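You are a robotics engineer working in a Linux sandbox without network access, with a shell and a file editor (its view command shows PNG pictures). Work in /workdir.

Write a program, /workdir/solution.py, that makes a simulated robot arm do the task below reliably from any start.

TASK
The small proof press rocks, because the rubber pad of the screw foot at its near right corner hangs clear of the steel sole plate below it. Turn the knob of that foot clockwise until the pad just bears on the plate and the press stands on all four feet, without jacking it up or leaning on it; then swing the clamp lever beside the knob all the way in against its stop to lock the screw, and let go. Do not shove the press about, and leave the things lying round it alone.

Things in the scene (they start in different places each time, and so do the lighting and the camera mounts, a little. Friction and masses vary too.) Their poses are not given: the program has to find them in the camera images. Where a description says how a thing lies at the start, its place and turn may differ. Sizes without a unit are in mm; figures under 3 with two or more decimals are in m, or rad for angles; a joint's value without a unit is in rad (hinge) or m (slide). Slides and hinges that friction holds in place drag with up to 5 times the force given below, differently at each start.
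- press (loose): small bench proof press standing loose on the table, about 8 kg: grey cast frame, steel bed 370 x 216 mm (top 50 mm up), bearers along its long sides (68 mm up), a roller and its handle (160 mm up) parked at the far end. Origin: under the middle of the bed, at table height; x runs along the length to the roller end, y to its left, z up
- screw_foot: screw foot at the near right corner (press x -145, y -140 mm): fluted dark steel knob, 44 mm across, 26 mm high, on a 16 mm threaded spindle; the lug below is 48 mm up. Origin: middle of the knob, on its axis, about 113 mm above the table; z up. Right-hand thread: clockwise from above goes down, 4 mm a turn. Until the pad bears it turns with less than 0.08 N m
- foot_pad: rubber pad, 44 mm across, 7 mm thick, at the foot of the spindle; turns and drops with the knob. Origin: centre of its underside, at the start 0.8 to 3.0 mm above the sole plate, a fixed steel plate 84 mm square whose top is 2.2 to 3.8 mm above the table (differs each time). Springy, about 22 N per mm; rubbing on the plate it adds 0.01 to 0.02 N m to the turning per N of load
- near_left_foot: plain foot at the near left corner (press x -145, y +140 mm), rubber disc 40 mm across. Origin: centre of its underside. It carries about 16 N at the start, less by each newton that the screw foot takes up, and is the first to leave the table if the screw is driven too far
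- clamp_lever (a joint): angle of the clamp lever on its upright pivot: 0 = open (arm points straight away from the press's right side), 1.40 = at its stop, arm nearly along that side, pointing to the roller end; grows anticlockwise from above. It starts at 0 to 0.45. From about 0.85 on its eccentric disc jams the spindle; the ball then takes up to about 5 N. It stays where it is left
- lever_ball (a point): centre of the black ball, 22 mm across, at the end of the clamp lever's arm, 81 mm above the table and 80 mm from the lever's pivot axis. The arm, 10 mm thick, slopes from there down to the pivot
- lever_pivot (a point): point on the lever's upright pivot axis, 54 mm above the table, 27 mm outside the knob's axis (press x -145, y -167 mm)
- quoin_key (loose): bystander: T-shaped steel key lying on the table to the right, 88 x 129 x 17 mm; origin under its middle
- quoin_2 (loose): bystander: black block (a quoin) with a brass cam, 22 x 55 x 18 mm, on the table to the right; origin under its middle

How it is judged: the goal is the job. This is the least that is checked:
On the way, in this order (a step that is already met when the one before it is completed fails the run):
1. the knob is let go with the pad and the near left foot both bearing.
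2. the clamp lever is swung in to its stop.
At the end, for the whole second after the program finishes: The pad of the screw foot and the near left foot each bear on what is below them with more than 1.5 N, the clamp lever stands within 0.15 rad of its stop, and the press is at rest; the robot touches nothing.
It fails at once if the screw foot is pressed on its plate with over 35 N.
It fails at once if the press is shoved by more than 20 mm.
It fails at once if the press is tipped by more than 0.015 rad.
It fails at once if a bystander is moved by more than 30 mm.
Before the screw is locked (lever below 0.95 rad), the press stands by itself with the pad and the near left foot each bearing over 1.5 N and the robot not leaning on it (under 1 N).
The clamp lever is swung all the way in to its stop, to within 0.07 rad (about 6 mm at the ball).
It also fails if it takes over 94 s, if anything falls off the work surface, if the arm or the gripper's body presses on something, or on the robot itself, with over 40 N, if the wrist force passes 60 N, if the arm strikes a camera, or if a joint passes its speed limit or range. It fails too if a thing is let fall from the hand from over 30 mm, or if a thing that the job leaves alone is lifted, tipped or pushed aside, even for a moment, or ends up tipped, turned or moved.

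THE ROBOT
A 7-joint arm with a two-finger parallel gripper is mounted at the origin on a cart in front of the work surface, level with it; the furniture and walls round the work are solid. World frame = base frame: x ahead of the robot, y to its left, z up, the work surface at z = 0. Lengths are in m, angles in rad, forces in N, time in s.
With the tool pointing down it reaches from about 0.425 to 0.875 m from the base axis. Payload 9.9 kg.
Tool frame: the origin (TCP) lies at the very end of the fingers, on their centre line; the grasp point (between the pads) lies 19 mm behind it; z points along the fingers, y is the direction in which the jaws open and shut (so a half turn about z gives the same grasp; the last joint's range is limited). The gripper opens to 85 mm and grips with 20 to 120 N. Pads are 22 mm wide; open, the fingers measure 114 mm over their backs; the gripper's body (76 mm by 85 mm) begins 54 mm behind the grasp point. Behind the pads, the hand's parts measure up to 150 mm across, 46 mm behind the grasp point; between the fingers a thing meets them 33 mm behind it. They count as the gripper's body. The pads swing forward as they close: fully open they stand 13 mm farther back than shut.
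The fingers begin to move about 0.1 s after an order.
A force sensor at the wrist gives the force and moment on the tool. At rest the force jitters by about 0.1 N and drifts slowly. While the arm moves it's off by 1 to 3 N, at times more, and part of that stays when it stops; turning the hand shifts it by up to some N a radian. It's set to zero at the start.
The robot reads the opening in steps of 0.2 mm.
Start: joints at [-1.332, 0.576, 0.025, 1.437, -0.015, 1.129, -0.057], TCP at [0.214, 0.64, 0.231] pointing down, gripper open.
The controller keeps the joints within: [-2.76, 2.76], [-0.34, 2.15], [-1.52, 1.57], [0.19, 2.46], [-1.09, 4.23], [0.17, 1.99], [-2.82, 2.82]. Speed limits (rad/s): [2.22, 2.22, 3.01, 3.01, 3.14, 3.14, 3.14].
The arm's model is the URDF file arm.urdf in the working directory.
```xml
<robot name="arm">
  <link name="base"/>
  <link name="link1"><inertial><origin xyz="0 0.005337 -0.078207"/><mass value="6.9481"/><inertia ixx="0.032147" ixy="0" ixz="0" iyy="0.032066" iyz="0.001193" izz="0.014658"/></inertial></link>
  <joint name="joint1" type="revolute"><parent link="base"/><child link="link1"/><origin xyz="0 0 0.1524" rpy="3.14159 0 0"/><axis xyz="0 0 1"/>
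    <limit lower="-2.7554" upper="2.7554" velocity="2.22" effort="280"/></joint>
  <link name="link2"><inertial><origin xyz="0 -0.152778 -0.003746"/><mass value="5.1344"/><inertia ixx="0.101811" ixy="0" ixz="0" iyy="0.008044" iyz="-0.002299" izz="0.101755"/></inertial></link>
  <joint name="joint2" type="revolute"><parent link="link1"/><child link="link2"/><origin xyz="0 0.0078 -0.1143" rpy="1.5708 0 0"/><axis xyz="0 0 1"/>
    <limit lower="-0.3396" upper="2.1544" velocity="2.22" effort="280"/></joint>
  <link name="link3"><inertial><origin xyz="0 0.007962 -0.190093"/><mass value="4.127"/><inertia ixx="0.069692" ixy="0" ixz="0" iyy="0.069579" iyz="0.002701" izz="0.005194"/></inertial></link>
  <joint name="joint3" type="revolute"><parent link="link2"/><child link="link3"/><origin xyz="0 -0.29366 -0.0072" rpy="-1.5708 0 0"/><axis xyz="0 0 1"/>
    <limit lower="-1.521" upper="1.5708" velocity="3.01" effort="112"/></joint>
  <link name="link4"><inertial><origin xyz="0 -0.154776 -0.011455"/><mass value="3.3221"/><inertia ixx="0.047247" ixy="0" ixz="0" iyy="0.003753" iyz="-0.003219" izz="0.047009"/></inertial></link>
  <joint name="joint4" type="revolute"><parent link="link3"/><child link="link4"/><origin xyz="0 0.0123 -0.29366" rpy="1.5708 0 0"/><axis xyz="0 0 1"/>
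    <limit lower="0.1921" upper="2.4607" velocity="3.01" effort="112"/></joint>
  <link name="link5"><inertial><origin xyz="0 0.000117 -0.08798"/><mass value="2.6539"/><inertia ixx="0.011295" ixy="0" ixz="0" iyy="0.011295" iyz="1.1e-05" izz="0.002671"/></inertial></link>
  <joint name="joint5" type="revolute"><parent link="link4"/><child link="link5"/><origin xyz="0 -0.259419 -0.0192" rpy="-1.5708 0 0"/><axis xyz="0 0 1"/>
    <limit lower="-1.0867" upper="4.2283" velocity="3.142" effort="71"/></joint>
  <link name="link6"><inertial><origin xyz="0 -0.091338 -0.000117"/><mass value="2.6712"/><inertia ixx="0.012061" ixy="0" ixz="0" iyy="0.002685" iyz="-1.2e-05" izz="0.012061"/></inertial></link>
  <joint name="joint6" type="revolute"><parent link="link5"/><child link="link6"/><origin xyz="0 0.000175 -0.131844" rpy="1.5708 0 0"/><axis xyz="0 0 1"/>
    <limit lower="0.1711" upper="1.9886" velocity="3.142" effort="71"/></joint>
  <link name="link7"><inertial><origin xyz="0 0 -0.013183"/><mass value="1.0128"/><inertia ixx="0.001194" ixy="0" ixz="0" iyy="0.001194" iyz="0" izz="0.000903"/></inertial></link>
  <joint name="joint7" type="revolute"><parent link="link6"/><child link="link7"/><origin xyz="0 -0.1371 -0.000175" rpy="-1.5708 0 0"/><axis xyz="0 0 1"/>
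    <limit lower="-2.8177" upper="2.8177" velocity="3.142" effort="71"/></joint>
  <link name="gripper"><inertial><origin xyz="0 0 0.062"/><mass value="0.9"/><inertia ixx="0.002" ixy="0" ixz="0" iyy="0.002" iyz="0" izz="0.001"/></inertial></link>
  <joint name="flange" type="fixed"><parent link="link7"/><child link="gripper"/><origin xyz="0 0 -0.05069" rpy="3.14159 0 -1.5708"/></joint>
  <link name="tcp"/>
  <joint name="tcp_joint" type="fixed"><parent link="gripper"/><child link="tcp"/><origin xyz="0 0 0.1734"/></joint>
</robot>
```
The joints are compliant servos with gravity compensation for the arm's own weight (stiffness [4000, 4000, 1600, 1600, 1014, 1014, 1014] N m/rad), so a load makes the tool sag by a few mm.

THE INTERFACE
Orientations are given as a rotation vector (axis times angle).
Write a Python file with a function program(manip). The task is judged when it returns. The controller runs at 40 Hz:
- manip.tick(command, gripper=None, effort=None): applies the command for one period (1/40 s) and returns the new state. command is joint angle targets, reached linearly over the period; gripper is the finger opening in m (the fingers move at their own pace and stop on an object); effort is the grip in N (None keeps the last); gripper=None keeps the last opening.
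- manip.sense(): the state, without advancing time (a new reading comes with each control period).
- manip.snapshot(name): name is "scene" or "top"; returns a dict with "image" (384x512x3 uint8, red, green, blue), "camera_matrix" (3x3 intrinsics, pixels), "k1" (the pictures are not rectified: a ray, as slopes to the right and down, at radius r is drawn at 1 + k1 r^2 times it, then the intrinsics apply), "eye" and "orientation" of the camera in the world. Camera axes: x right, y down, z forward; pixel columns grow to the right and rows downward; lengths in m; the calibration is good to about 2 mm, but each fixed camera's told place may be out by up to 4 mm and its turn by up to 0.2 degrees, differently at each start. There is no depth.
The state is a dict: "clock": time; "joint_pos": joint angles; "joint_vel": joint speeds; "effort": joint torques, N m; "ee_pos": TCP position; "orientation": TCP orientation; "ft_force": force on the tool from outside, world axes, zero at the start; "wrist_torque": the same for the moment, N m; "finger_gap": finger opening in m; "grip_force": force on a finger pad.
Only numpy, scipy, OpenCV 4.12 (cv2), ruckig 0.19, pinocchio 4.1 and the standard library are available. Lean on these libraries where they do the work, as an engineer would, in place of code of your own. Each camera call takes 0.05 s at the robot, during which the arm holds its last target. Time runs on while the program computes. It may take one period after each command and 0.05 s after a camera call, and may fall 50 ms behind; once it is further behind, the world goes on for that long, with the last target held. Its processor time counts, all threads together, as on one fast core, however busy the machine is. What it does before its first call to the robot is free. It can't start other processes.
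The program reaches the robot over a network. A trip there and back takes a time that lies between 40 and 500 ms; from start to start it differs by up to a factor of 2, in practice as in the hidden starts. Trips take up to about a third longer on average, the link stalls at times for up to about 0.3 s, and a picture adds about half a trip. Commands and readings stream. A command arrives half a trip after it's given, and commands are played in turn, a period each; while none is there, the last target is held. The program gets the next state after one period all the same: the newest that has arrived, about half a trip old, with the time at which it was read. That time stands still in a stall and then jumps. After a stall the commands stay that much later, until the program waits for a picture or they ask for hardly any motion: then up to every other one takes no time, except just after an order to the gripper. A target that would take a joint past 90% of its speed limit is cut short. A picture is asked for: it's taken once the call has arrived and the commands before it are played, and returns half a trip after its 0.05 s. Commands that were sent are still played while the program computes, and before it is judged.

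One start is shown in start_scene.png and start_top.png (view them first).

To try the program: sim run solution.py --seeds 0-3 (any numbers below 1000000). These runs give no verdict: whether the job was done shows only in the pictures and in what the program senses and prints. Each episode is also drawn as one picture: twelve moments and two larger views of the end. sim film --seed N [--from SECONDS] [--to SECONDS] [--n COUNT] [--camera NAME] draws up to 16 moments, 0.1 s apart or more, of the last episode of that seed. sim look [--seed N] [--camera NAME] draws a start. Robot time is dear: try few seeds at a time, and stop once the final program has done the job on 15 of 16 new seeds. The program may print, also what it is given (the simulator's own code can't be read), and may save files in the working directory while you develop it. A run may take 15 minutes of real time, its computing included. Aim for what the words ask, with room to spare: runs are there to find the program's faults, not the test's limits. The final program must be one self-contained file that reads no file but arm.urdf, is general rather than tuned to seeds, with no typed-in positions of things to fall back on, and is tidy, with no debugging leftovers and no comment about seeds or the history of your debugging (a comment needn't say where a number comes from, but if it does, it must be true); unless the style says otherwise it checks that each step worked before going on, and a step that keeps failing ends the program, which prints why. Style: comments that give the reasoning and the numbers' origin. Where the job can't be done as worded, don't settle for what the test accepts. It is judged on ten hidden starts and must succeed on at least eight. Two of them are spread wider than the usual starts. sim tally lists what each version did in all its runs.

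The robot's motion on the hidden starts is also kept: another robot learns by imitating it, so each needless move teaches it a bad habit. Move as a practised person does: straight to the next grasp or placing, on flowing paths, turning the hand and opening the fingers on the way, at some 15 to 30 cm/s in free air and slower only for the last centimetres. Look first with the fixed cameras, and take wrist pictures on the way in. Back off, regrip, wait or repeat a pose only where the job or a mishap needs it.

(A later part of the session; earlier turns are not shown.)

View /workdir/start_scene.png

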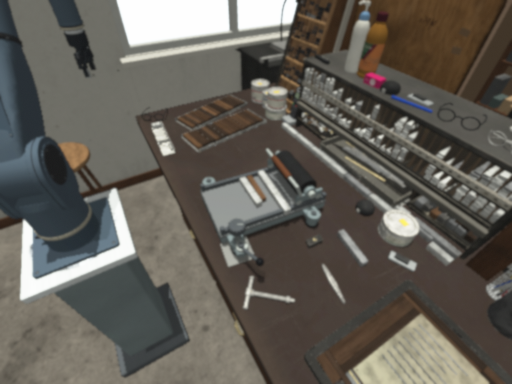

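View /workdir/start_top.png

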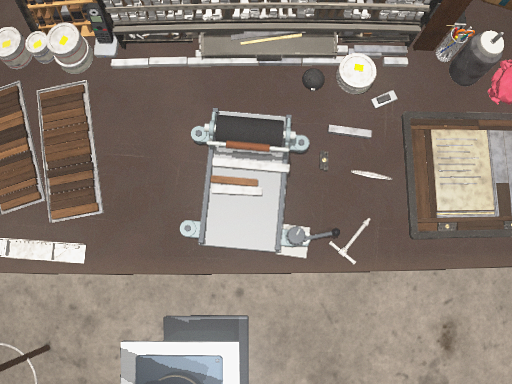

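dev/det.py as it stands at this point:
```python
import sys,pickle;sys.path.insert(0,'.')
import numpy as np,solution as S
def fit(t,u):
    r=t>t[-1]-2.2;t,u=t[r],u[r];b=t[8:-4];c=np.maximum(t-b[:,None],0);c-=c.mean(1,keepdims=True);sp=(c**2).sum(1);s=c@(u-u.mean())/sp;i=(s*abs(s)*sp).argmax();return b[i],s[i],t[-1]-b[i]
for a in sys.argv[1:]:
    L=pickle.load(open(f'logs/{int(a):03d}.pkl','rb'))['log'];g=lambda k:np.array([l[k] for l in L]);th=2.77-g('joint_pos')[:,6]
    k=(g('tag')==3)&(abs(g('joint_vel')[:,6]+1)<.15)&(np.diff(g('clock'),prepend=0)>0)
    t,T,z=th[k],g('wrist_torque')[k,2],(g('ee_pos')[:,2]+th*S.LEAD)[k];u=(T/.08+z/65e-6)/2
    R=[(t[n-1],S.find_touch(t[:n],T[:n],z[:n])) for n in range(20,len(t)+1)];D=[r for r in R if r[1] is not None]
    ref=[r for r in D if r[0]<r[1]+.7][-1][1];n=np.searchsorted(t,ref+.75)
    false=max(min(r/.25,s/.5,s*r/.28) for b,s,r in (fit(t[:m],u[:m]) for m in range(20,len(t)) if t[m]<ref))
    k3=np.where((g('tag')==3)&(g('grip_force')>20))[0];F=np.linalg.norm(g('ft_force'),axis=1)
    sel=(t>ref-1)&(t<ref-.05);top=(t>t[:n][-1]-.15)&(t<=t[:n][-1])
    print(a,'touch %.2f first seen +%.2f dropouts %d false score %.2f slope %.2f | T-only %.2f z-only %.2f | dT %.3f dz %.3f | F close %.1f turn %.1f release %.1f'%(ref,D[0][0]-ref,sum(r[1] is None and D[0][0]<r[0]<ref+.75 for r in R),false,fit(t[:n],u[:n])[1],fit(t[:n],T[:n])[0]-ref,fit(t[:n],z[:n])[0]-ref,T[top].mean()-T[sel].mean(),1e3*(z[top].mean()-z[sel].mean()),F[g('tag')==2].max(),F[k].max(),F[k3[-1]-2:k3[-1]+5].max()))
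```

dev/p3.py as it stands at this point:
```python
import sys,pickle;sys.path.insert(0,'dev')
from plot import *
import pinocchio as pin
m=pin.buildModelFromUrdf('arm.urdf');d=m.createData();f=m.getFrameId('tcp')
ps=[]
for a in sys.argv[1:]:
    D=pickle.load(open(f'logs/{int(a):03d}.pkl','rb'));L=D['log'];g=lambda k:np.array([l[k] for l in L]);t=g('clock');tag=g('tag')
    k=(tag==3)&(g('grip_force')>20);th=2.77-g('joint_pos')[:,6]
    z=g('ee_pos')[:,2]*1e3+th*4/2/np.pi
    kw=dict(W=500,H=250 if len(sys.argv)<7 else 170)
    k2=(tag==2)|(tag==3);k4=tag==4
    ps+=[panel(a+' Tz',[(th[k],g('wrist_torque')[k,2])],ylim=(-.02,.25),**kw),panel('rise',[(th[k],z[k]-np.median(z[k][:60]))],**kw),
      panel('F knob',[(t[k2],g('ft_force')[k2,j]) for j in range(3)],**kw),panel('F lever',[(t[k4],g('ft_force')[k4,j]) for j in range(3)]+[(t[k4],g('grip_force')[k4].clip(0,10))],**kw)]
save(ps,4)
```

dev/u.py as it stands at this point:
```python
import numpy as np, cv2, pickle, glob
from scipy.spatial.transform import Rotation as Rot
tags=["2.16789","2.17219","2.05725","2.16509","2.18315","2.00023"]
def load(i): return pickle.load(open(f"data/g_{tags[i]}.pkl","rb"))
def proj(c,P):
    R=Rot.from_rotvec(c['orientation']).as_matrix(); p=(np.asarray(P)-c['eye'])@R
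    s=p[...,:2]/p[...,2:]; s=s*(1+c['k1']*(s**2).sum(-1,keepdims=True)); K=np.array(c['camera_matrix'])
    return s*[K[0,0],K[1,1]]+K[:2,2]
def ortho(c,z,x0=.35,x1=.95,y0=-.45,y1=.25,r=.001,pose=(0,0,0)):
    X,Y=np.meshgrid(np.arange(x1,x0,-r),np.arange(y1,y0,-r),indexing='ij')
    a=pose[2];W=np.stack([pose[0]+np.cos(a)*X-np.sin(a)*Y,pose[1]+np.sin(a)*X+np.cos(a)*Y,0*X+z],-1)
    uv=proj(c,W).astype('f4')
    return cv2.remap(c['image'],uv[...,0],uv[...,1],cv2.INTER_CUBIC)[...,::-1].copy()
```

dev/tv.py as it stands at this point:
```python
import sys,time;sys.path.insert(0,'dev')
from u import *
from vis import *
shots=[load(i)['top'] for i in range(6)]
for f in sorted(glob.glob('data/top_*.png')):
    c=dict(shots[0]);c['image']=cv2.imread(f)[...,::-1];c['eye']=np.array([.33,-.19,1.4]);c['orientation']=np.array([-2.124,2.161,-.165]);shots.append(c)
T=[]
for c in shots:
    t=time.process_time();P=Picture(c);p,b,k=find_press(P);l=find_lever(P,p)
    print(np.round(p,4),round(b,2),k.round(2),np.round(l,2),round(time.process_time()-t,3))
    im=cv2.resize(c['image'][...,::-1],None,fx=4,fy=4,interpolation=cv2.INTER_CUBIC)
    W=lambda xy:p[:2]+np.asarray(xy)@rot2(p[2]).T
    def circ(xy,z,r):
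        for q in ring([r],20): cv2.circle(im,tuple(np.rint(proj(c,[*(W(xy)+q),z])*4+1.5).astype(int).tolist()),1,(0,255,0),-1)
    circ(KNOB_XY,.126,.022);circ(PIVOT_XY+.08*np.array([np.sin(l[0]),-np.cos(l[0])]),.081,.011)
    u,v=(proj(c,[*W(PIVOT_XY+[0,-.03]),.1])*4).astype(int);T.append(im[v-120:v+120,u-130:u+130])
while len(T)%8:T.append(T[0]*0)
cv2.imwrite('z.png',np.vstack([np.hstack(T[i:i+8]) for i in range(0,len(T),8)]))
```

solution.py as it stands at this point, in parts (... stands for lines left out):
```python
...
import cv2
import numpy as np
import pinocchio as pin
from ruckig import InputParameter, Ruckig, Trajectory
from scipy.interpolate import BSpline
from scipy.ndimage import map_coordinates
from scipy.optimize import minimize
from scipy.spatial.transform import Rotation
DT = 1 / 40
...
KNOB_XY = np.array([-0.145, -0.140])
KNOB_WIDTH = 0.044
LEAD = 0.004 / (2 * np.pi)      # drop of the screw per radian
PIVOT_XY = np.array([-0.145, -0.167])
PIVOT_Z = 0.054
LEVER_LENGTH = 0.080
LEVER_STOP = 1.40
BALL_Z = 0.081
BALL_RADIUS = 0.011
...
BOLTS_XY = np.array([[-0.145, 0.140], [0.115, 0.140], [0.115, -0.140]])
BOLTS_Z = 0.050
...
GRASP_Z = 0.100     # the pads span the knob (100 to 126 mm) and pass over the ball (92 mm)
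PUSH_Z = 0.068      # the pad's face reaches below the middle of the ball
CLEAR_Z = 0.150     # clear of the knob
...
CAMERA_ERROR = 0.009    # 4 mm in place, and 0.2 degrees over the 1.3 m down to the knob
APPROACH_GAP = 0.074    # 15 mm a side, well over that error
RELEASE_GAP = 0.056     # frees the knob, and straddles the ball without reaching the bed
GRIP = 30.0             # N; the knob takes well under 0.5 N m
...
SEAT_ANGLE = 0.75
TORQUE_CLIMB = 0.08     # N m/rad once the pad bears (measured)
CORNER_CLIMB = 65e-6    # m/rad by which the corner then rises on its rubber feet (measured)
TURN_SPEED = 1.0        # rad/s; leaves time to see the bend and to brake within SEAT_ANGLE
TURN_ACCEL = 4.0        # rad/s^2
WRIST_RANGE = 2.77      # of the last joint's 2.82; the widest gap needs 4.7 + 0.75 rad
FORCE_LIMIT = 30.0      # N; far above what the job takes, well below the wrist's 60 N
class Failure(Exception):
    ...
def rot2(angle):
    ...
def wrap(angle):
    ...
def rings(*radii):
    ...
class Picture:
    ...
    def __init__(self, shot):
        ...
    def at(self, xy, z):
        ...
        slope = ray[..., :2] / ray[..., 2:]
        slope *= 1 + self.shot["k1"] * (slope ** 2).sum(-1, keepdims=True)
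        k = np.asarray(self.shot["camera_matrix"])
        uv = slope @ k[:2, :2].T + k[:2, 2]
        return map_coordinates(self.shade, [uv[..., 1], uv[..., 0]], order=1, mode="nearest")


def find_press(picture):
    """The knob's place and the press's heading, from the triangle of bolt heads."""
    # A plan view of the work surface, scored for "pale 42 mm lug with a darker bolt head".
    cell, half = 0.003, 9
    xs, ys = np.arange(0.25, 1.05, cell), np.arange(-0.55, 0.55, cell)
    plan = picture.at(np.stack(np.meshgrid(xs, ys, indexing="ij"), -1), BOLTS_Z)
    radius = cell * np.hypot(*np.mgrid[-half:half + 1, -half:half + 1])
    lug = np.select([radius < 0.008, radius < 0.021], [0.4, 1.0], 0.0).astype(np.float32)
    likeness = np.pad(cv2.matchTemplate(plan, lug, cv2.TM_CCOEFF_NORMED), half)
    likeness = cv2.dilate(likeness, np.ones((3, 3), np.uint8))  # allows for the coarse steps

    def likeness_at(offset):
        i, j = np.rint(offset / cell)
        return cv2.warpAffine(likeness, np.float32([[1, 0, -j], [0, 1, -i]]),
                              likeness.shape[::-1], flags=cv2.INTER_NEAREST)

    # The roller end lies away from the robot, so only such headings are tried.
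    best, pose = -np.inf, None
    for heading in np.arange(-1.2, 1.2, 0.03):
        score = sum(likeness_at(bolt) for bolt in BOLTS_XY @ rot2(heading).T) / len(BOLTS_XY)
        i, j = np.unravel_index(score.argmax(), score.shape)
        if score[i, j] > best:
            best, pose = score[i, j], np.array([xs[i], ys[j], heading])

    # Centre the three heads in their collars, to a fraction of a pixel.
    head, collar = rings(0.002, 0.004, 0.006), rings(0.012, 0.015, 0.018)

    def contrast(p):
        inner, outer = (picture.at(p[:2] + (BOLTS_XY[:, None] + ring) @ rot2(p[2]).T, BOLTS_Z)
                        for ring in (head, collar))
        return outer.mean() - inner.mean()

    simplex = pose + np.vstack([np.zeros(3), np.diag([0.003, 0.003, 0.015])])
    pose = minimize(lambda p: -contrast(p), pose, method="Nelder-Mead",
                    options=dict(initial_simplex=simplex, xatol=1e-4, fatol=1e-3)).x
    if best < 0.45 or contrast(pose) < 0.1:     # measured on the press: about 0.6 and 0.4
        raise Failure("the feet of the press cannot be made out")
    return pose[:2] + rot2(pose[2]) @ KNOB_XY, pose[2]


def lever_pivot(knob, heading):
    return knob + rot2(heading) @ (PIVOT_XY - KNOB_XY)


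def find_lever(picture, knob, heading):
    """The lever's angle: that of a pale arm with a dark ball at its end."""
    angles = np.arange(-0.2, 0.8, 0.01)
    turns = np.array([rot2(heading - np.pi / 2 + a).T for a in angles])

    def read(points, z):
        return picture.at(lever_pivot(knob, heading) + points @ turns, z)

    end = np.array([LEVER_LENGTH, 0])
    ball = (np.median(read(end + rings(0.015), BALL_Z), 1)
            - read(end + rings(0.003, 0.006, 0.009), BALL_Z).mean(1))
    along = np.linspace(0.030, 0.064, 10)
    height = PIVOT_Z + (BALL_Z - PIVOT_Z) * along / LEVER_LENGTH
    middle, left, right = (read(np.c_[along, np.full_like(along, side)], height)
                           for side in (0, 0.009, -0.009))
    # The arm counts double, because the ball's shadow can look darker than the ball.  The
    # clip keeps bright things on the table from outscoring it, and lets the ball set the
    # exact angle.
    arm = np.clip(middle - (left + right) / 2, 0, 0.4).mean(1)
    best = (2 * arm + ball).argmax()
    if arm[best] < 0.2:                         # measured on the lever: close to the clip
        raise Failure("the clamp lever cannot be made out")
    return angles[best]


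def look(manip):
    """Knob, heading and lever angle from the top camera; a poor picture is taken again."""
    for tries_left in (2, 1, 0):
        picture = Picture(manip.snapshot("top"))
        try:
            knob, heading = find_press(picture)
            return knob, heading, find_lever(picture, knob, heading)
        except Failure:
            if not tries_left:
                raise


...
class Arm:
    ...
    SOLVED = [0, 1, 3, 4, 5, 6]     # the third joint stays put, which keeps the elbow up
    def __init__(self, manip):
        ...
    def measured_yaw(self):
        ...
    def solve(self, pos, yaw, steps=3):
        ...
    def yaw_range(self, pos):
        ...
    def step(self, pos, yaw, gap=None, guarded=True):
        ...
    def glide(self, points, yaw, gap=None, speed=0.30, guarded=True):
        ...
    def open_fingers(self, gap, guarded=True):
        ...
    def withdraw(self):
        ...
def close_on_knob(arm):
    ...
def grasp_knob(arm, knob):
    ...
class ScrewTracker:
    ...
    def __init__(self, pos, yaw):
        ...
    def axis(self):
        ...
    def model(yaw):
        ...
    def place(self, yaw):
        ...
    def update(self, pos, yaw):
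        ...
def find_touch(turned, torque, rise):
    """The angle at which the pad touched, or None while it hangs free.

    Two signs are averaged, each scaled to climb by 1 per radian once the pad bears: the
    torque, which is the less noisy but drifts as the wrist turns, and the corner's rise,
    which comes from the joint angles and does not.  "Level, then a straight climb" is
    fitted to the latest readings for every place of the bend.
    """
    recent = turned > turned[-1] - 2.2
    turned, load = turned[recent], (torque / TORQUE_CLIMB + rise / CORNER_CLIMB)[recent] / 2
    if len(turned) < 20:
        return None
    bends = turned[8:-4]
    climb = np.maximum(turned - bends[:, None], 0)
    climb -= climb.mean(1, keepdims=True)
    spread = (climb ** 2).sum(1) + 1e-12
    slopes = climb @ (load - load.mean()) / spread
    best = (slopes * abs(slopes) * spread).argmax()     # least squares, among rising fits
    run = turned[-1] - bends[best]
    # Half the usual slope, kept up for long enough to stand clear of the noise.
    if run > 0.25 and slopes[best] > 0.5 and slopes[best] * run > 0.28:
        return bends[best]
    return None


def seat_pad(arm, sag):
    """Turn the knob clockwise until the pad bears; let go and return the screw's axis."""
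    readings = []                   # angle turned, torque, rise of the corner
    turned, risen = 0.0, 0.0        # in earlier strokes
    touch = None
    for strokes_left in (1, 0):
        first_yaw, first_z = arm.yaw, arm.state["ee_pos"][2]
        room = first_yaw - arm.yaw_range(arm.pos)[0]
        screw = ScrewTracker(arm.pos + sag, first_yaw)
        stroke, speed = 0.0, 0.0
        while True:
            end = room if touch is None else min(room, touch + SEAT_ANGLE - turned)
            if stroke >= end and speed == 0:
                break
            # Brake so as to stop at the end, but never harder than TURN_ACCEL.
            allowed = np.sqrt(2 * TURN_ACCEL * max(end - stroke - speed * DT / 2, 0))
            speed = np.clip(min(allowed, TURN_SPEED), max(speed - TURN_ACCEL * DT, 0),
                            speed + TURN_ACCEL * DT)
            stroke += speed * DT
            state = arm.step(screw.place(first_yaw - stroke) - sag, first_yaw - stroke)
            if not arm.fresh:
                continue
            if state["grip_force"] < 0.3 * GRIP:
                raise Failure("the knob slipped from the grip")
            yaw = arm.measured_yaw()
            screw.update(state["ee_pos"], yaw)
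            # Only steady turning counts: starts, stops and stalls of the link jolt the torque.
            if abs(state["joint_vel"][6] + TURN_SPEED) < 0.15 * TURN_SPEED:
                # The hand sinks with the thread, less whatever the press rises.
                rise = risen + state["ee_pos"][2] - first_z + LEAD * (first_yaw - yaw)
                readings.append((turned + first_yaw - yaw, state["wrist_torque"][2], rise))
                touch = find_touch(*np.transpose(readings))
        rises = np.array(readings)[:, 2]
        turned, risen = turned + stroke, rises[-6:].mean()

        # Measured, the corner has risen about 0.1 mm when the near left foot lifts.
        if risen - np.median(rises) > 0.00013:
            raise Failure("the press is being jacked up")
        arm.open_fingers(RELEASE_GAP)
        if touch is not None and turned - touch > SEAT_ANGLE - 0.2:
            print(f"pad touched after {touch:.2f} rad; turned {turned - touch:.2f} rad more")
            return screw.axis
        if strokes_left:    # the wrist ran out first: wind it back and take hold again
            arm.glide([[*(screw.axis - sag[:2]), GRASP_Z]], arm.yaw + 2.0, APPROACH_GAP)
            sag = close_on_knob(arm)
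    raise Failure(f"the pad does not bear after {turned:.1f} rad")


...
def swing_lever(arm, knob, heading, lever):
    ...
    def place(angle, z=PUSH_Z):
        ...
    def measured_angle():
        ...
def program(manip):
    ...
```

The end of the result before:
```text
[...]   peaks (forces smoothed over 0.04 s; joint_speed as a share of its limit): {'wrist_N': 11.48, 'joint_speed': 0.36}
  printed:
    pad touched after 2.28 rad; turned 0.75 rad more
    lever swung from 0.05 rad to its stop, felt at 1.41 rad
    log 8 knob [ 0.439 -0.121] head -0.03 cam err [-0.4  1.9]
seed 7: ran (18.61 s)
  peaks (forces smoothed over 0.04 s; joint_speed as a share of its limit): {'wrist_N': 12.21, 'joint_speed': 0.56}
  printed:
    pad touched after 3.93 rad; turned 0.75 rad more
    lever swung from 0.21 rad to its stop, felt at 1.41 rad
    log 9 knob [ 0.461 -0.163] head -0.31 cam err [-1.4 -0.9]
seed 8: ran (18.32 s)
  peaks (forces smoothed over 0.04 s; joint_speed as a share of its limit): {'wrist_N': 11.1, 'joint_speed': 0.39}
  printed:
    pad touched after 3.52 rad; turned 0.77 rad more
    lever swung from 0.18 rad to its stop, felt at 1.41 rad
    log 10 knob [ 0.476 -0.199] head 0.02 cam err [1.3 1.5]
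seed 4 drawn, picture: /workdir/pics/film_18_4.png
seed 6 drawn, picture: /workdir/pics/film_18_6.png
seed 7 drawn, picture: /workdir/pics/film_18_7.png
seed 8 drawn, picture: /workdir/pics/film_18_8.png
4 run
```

```bash
cd /workdir; python3 dev/det.py 7 8 9 10; python3 dev/p3.py 7 8 9 10; sim film --seed 4 --from 8 --to 16.2 --n 12 --camera scene
```

View /workdir/z.png

View /workdir/pics/film_18_4.png

```text
7 touch 1.60 first seen +0.49 dropouts 0 false score 0.58 slope 0.82 | T-only 0.03 z-only -1.28 | dT 0.044 dz 0.030 | F close 6.6 turn 3.6 release 9.2
8 touch 2.27 first seen +0.33 dropouts 0 false score 0.24 slope 0.95 | T-only 0.05 z-only -0.10 | dT 0.050 dz 0.035 | F close 10.6 turn 2.9 release 5.1
9 touch 3.90 first seen +0.28 dropouts 0 false score 0.40 slope 1.13 | T-only -0.03 z-only 0.03 | dT 0.045 dz 0.045 | F close 6.0 turn 2.3 release 0.7
10 touch 3.54 first seen +0.32 dropouts 0 false score 0.48 slope 1.07 | T-only 0.03 z-only -0.04 | dT 0.051 dz 0.041 | F close 4.5 turn 3.0 release 4.6
picture: /workdir/pics/part_0_4.png
```

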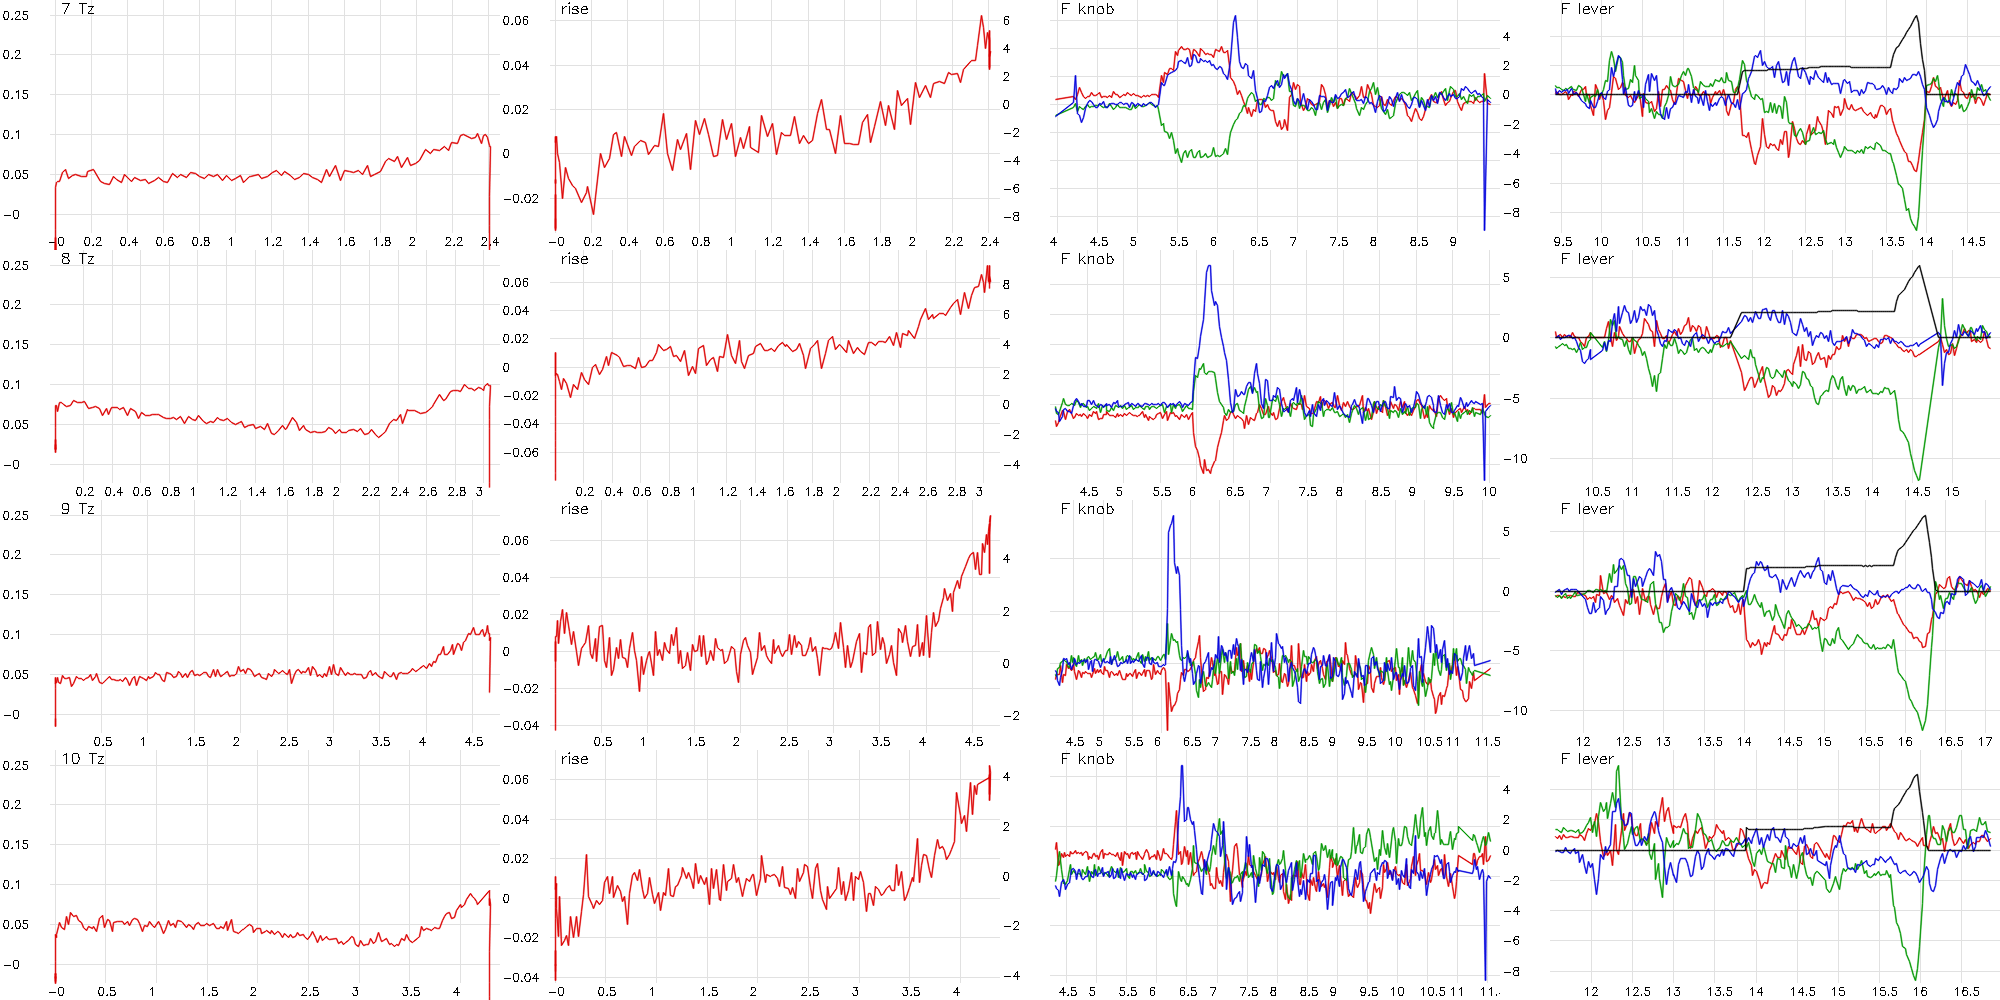

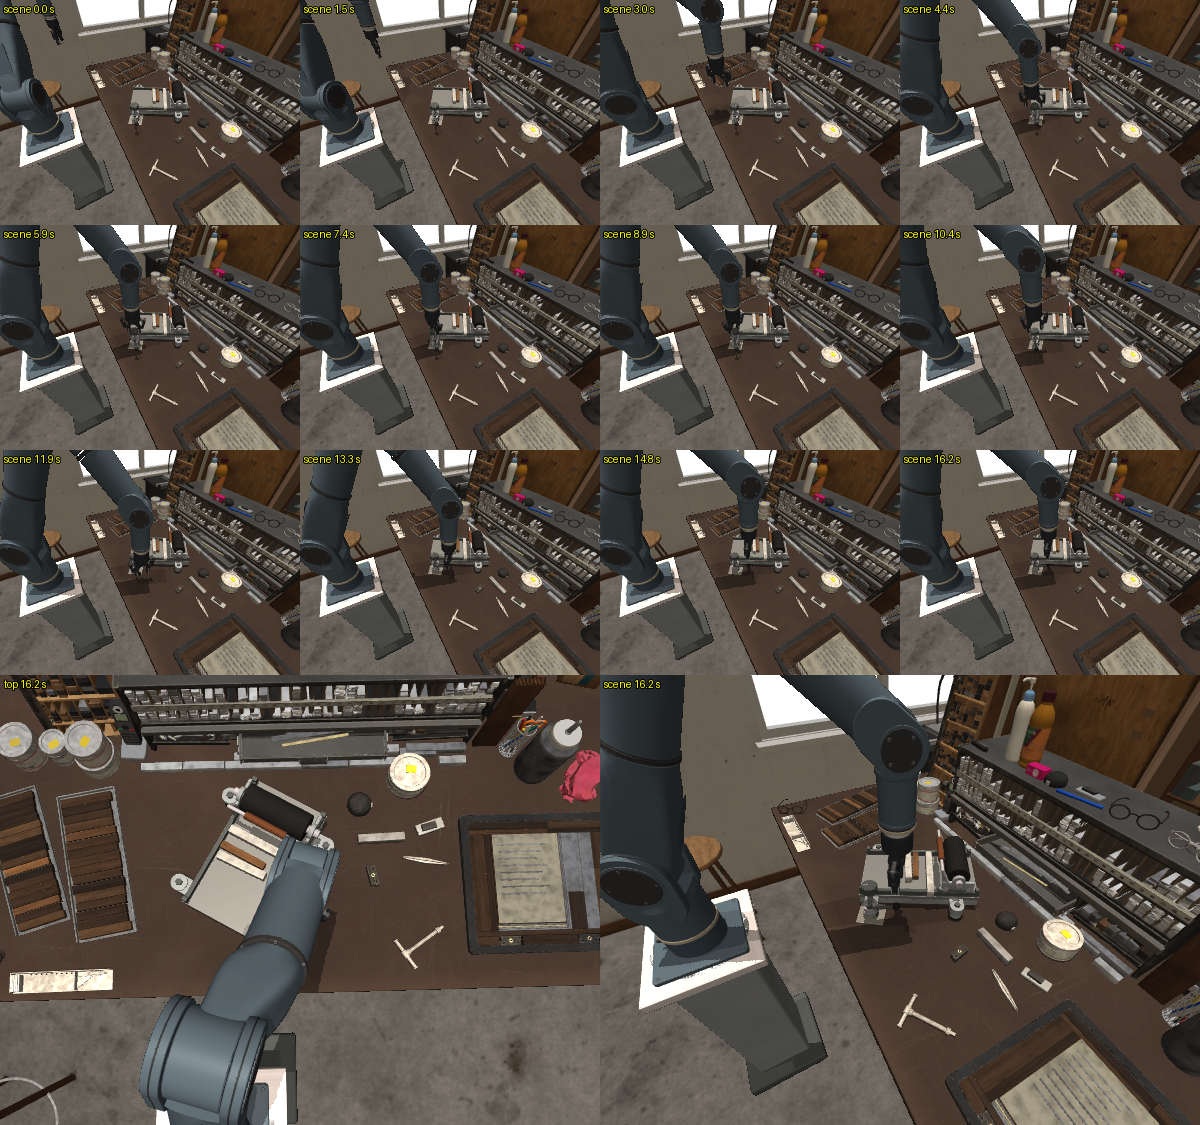

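```bash
cd /workdir; python3 - <<'E'
s=open('solution.py').read()
def rep(a,b):
    global s
    assert s.count(a)==1,a
    s=s.replace(a,b)
rep('''            # Only steady turning counts: starts, stops and stalls of the link jolt the torque.
            if abs(state["joint_vel"][6] + TURN_SPEED) < 0.15 * TURN_SPEED:''','''            # Only steady turning counts: starts, stops and stalls of the link jolt the torque,
            # and the grip takes the first 0.3 rad to settle (the pad is 1.2 rad off or more).
            steady = abs(state["joint_vel"][6] + TURN_SPEED) < 0.15 * TURN_SPEED
            if steady and first_yaw - yaw > 0.3:''')
rep("    # Half the usual slope, kept","    # About half the usual slope, kept")
rep("slopes[best] > 0.5 and","slopes[best] > 0.45 and")
rep('''        rises = np.array(readings)[:, 2]
''','''        if not readings:
            raise Failure("the knob does not turn")
        rises = np.array(readings)[:, 2]
''')
open('solution.py','w').write(s)
E
for s in $(seq 200 259); do f=$(sim look --seed $s --camera top | cut -d' ' -f2); mv $f data/top_$s.png; done
cat > dev/tv2.py <<'E'
import sys;sys.path[:0]=['dev','.']
from u import *
src=open('solution.py').read().replace("    if best < 0.4","    G['b']=(best,contrast(pose));G['pose']=pose\n    if 0 and best < 0.4")
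S={'G':{}};exec(src,S);G=S['G']
b=load(0)['top'];T=[];out=[]
for f in sorted(glob.glob('data/top_*.png')):
    c=dict(b);c['image']=cv2.imread(f)[...,::-1].copy();c['eye']=np.array([.33,-.19,1.4]);c['orientation']=np.array([-2.124,2.161,-.165])
    P=S['Picture'](c);k,h=S['find_press'](P);a=S['find_lever'](P,k,h);sc=G['b'];p=G['pose']
    im=cv2.resize(c['image'][...,::-1],None,fx=3,fy=3,interpolation=cv2.INTER_CUBIC);pv=S['lever_pivot'](k,h)
    for xy,z,r in((k,.126,.022),(pv+S['rot2'](h-np.pi/2+a)@[.08,0],.081,.011)):
        for q in S['rings'](r): cv2.circle(im,tuple(np.rint(proj(c,[*(xy+q),z])*3+1).astype(int).tolist()),1,(0,255,0),-1)
    u,v=(proj(c,[*(pv+S['rot2'](h)@[0,-.03]),.1])*3).astype(int);T.append(im[v-75:v+75,u-95:u+95])
    uv=[tuple(proj(c,[*(p[:2]+S['rot2'](p[2])@x),.05]).round().astype(int).tolist()) for x in S['BOLTS_XY']]
    cv2.line(c['image'],(uv[1][0]-2,uv[1][1]+1),(uv[1][0]+20,uv[1][1]+1),(235,235,235),4)
    k2,h2=S['find_press'](S['Picture'](c));sc2=G['b']
    for w in uv: cv2.circle(c['image'],w,9,(100,85,75),-1)
    S['find_press'](S['Picture'](c))
    out.append([*k,h,a,*sc,*sc2,np.linalg.norm(k2-k)*1e3,abs(h2-h),*G['b']])
o=np.array(out);print('kx ky head lever best con | hidden: best con dk dh | absent: best con');print(o.min(0).round(2));print(np.median(o,0).round(2));print(o.max(0).round(2));print(np.sort(o[:,8])[-8:].round(1))
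T=T[34:];cv2.imwrite('z.png',np.vstack([np.hstack(T[i:i+10]) for i in range(0,len(T),10)]))
E
python3 dev/tv2.py
(cat solution.py; cat <<'E'
_l=look
def look(m):
    k,h,a=_l(m);return k+[.007,-.007],h,a
_y=Arm.yaw_range;_s=seat_pad
def seat_pad(arm,sag):
    n=[0]
    def yr(self,pos):
        lo,hi=_y(self,pos);n[0]+=1;return (lo+1.4 if n[0]<=2 else lo),hi
    Arm.yaw_range=yr
    return _s(arm,sag)
E
cat dev/wrap.py) > dev/t.py; sim run dev/t.py --seeds 7
```

View /workdir/z.png

```text
seed 7: ran (23.18 s)
  peaks (forces smoothed over 0.04 s; joint_speed as a share of its limit): {'wrist_N': 11.53, 'joint_speed': 0.64}
  printed:
    pad touched after 3.93 rad; turned 0.90 rad more
    lever swung from 0.21 rad to its stop, felt at 1.41 rad
    log 11 knob [ 0.468 -0.17 ] head -0.31 cam err [-8.4  6.1]
seed 7 drawn, picture: /workdir/pics/film_19_7.png
1 run
Traceback (most recent call last):
  File "/workdir/dev/tv2.py", line 17, in <module>
    S['find_press'](S['Picture'](c))
    ~~~~~~~~~~~~~~~^^^^^^^^^^^^^^^^^
  File "<string>", line 139, in find_press
Failure: the feet of the press cannot be made out
```

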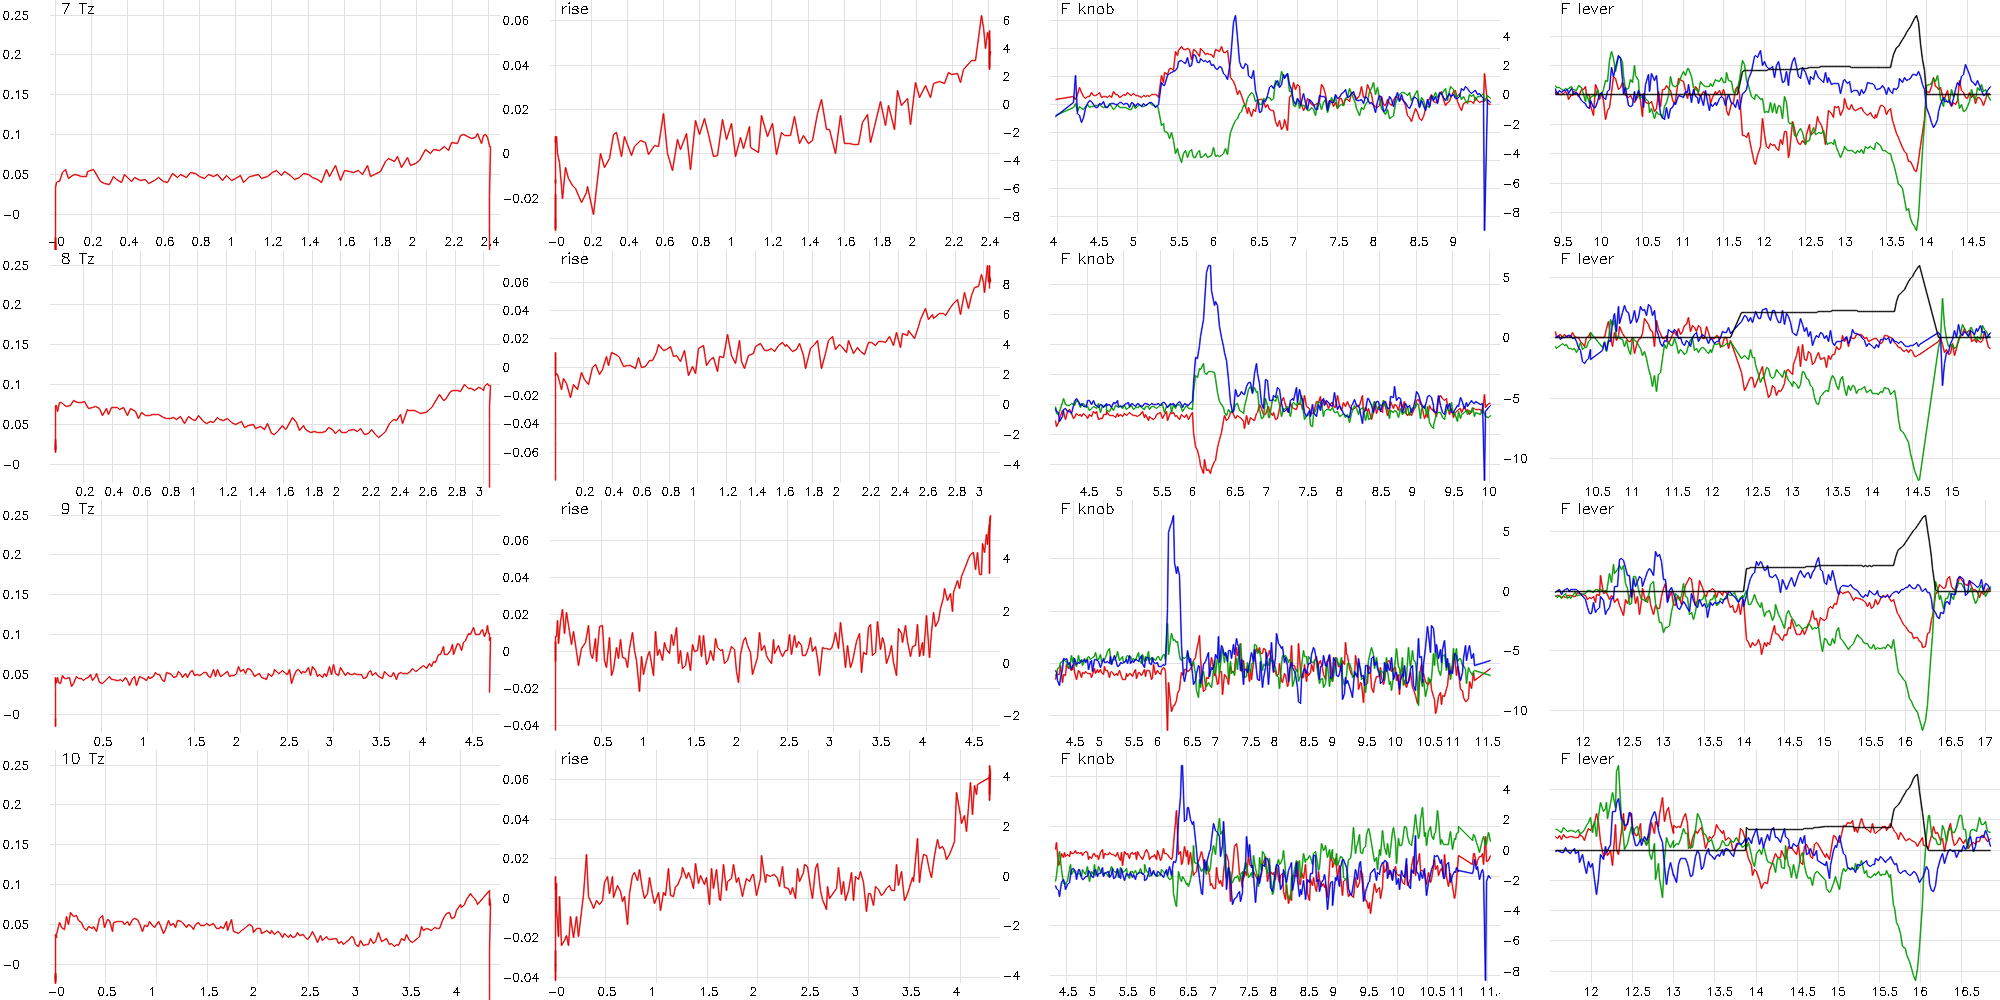

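```bash
cd /workdir; sed -i 's/\\n    if 0 and best < 0.4"/\\n    if 0 and best < 0.4").replace("or contrast(pose) < 0.1",""/' dev/tv2.py; python3 dev/tv2.py
```

View /workdir/z.png

```text
Traceback (most recent call last):
  File "/workdir/dev/tv2.py", line 8, in <module>
    P=S['Picture'](c);k,h=S['find_press'](P);a=S['find_lever'](P,k,h);sc=G['b'];p=G['pose']
                                               ~~~~~~~~~~~~~~~^^^^^^^
  File "<string>", line 168, in find_lever
Failure: the clamp lever cannot be made out
```

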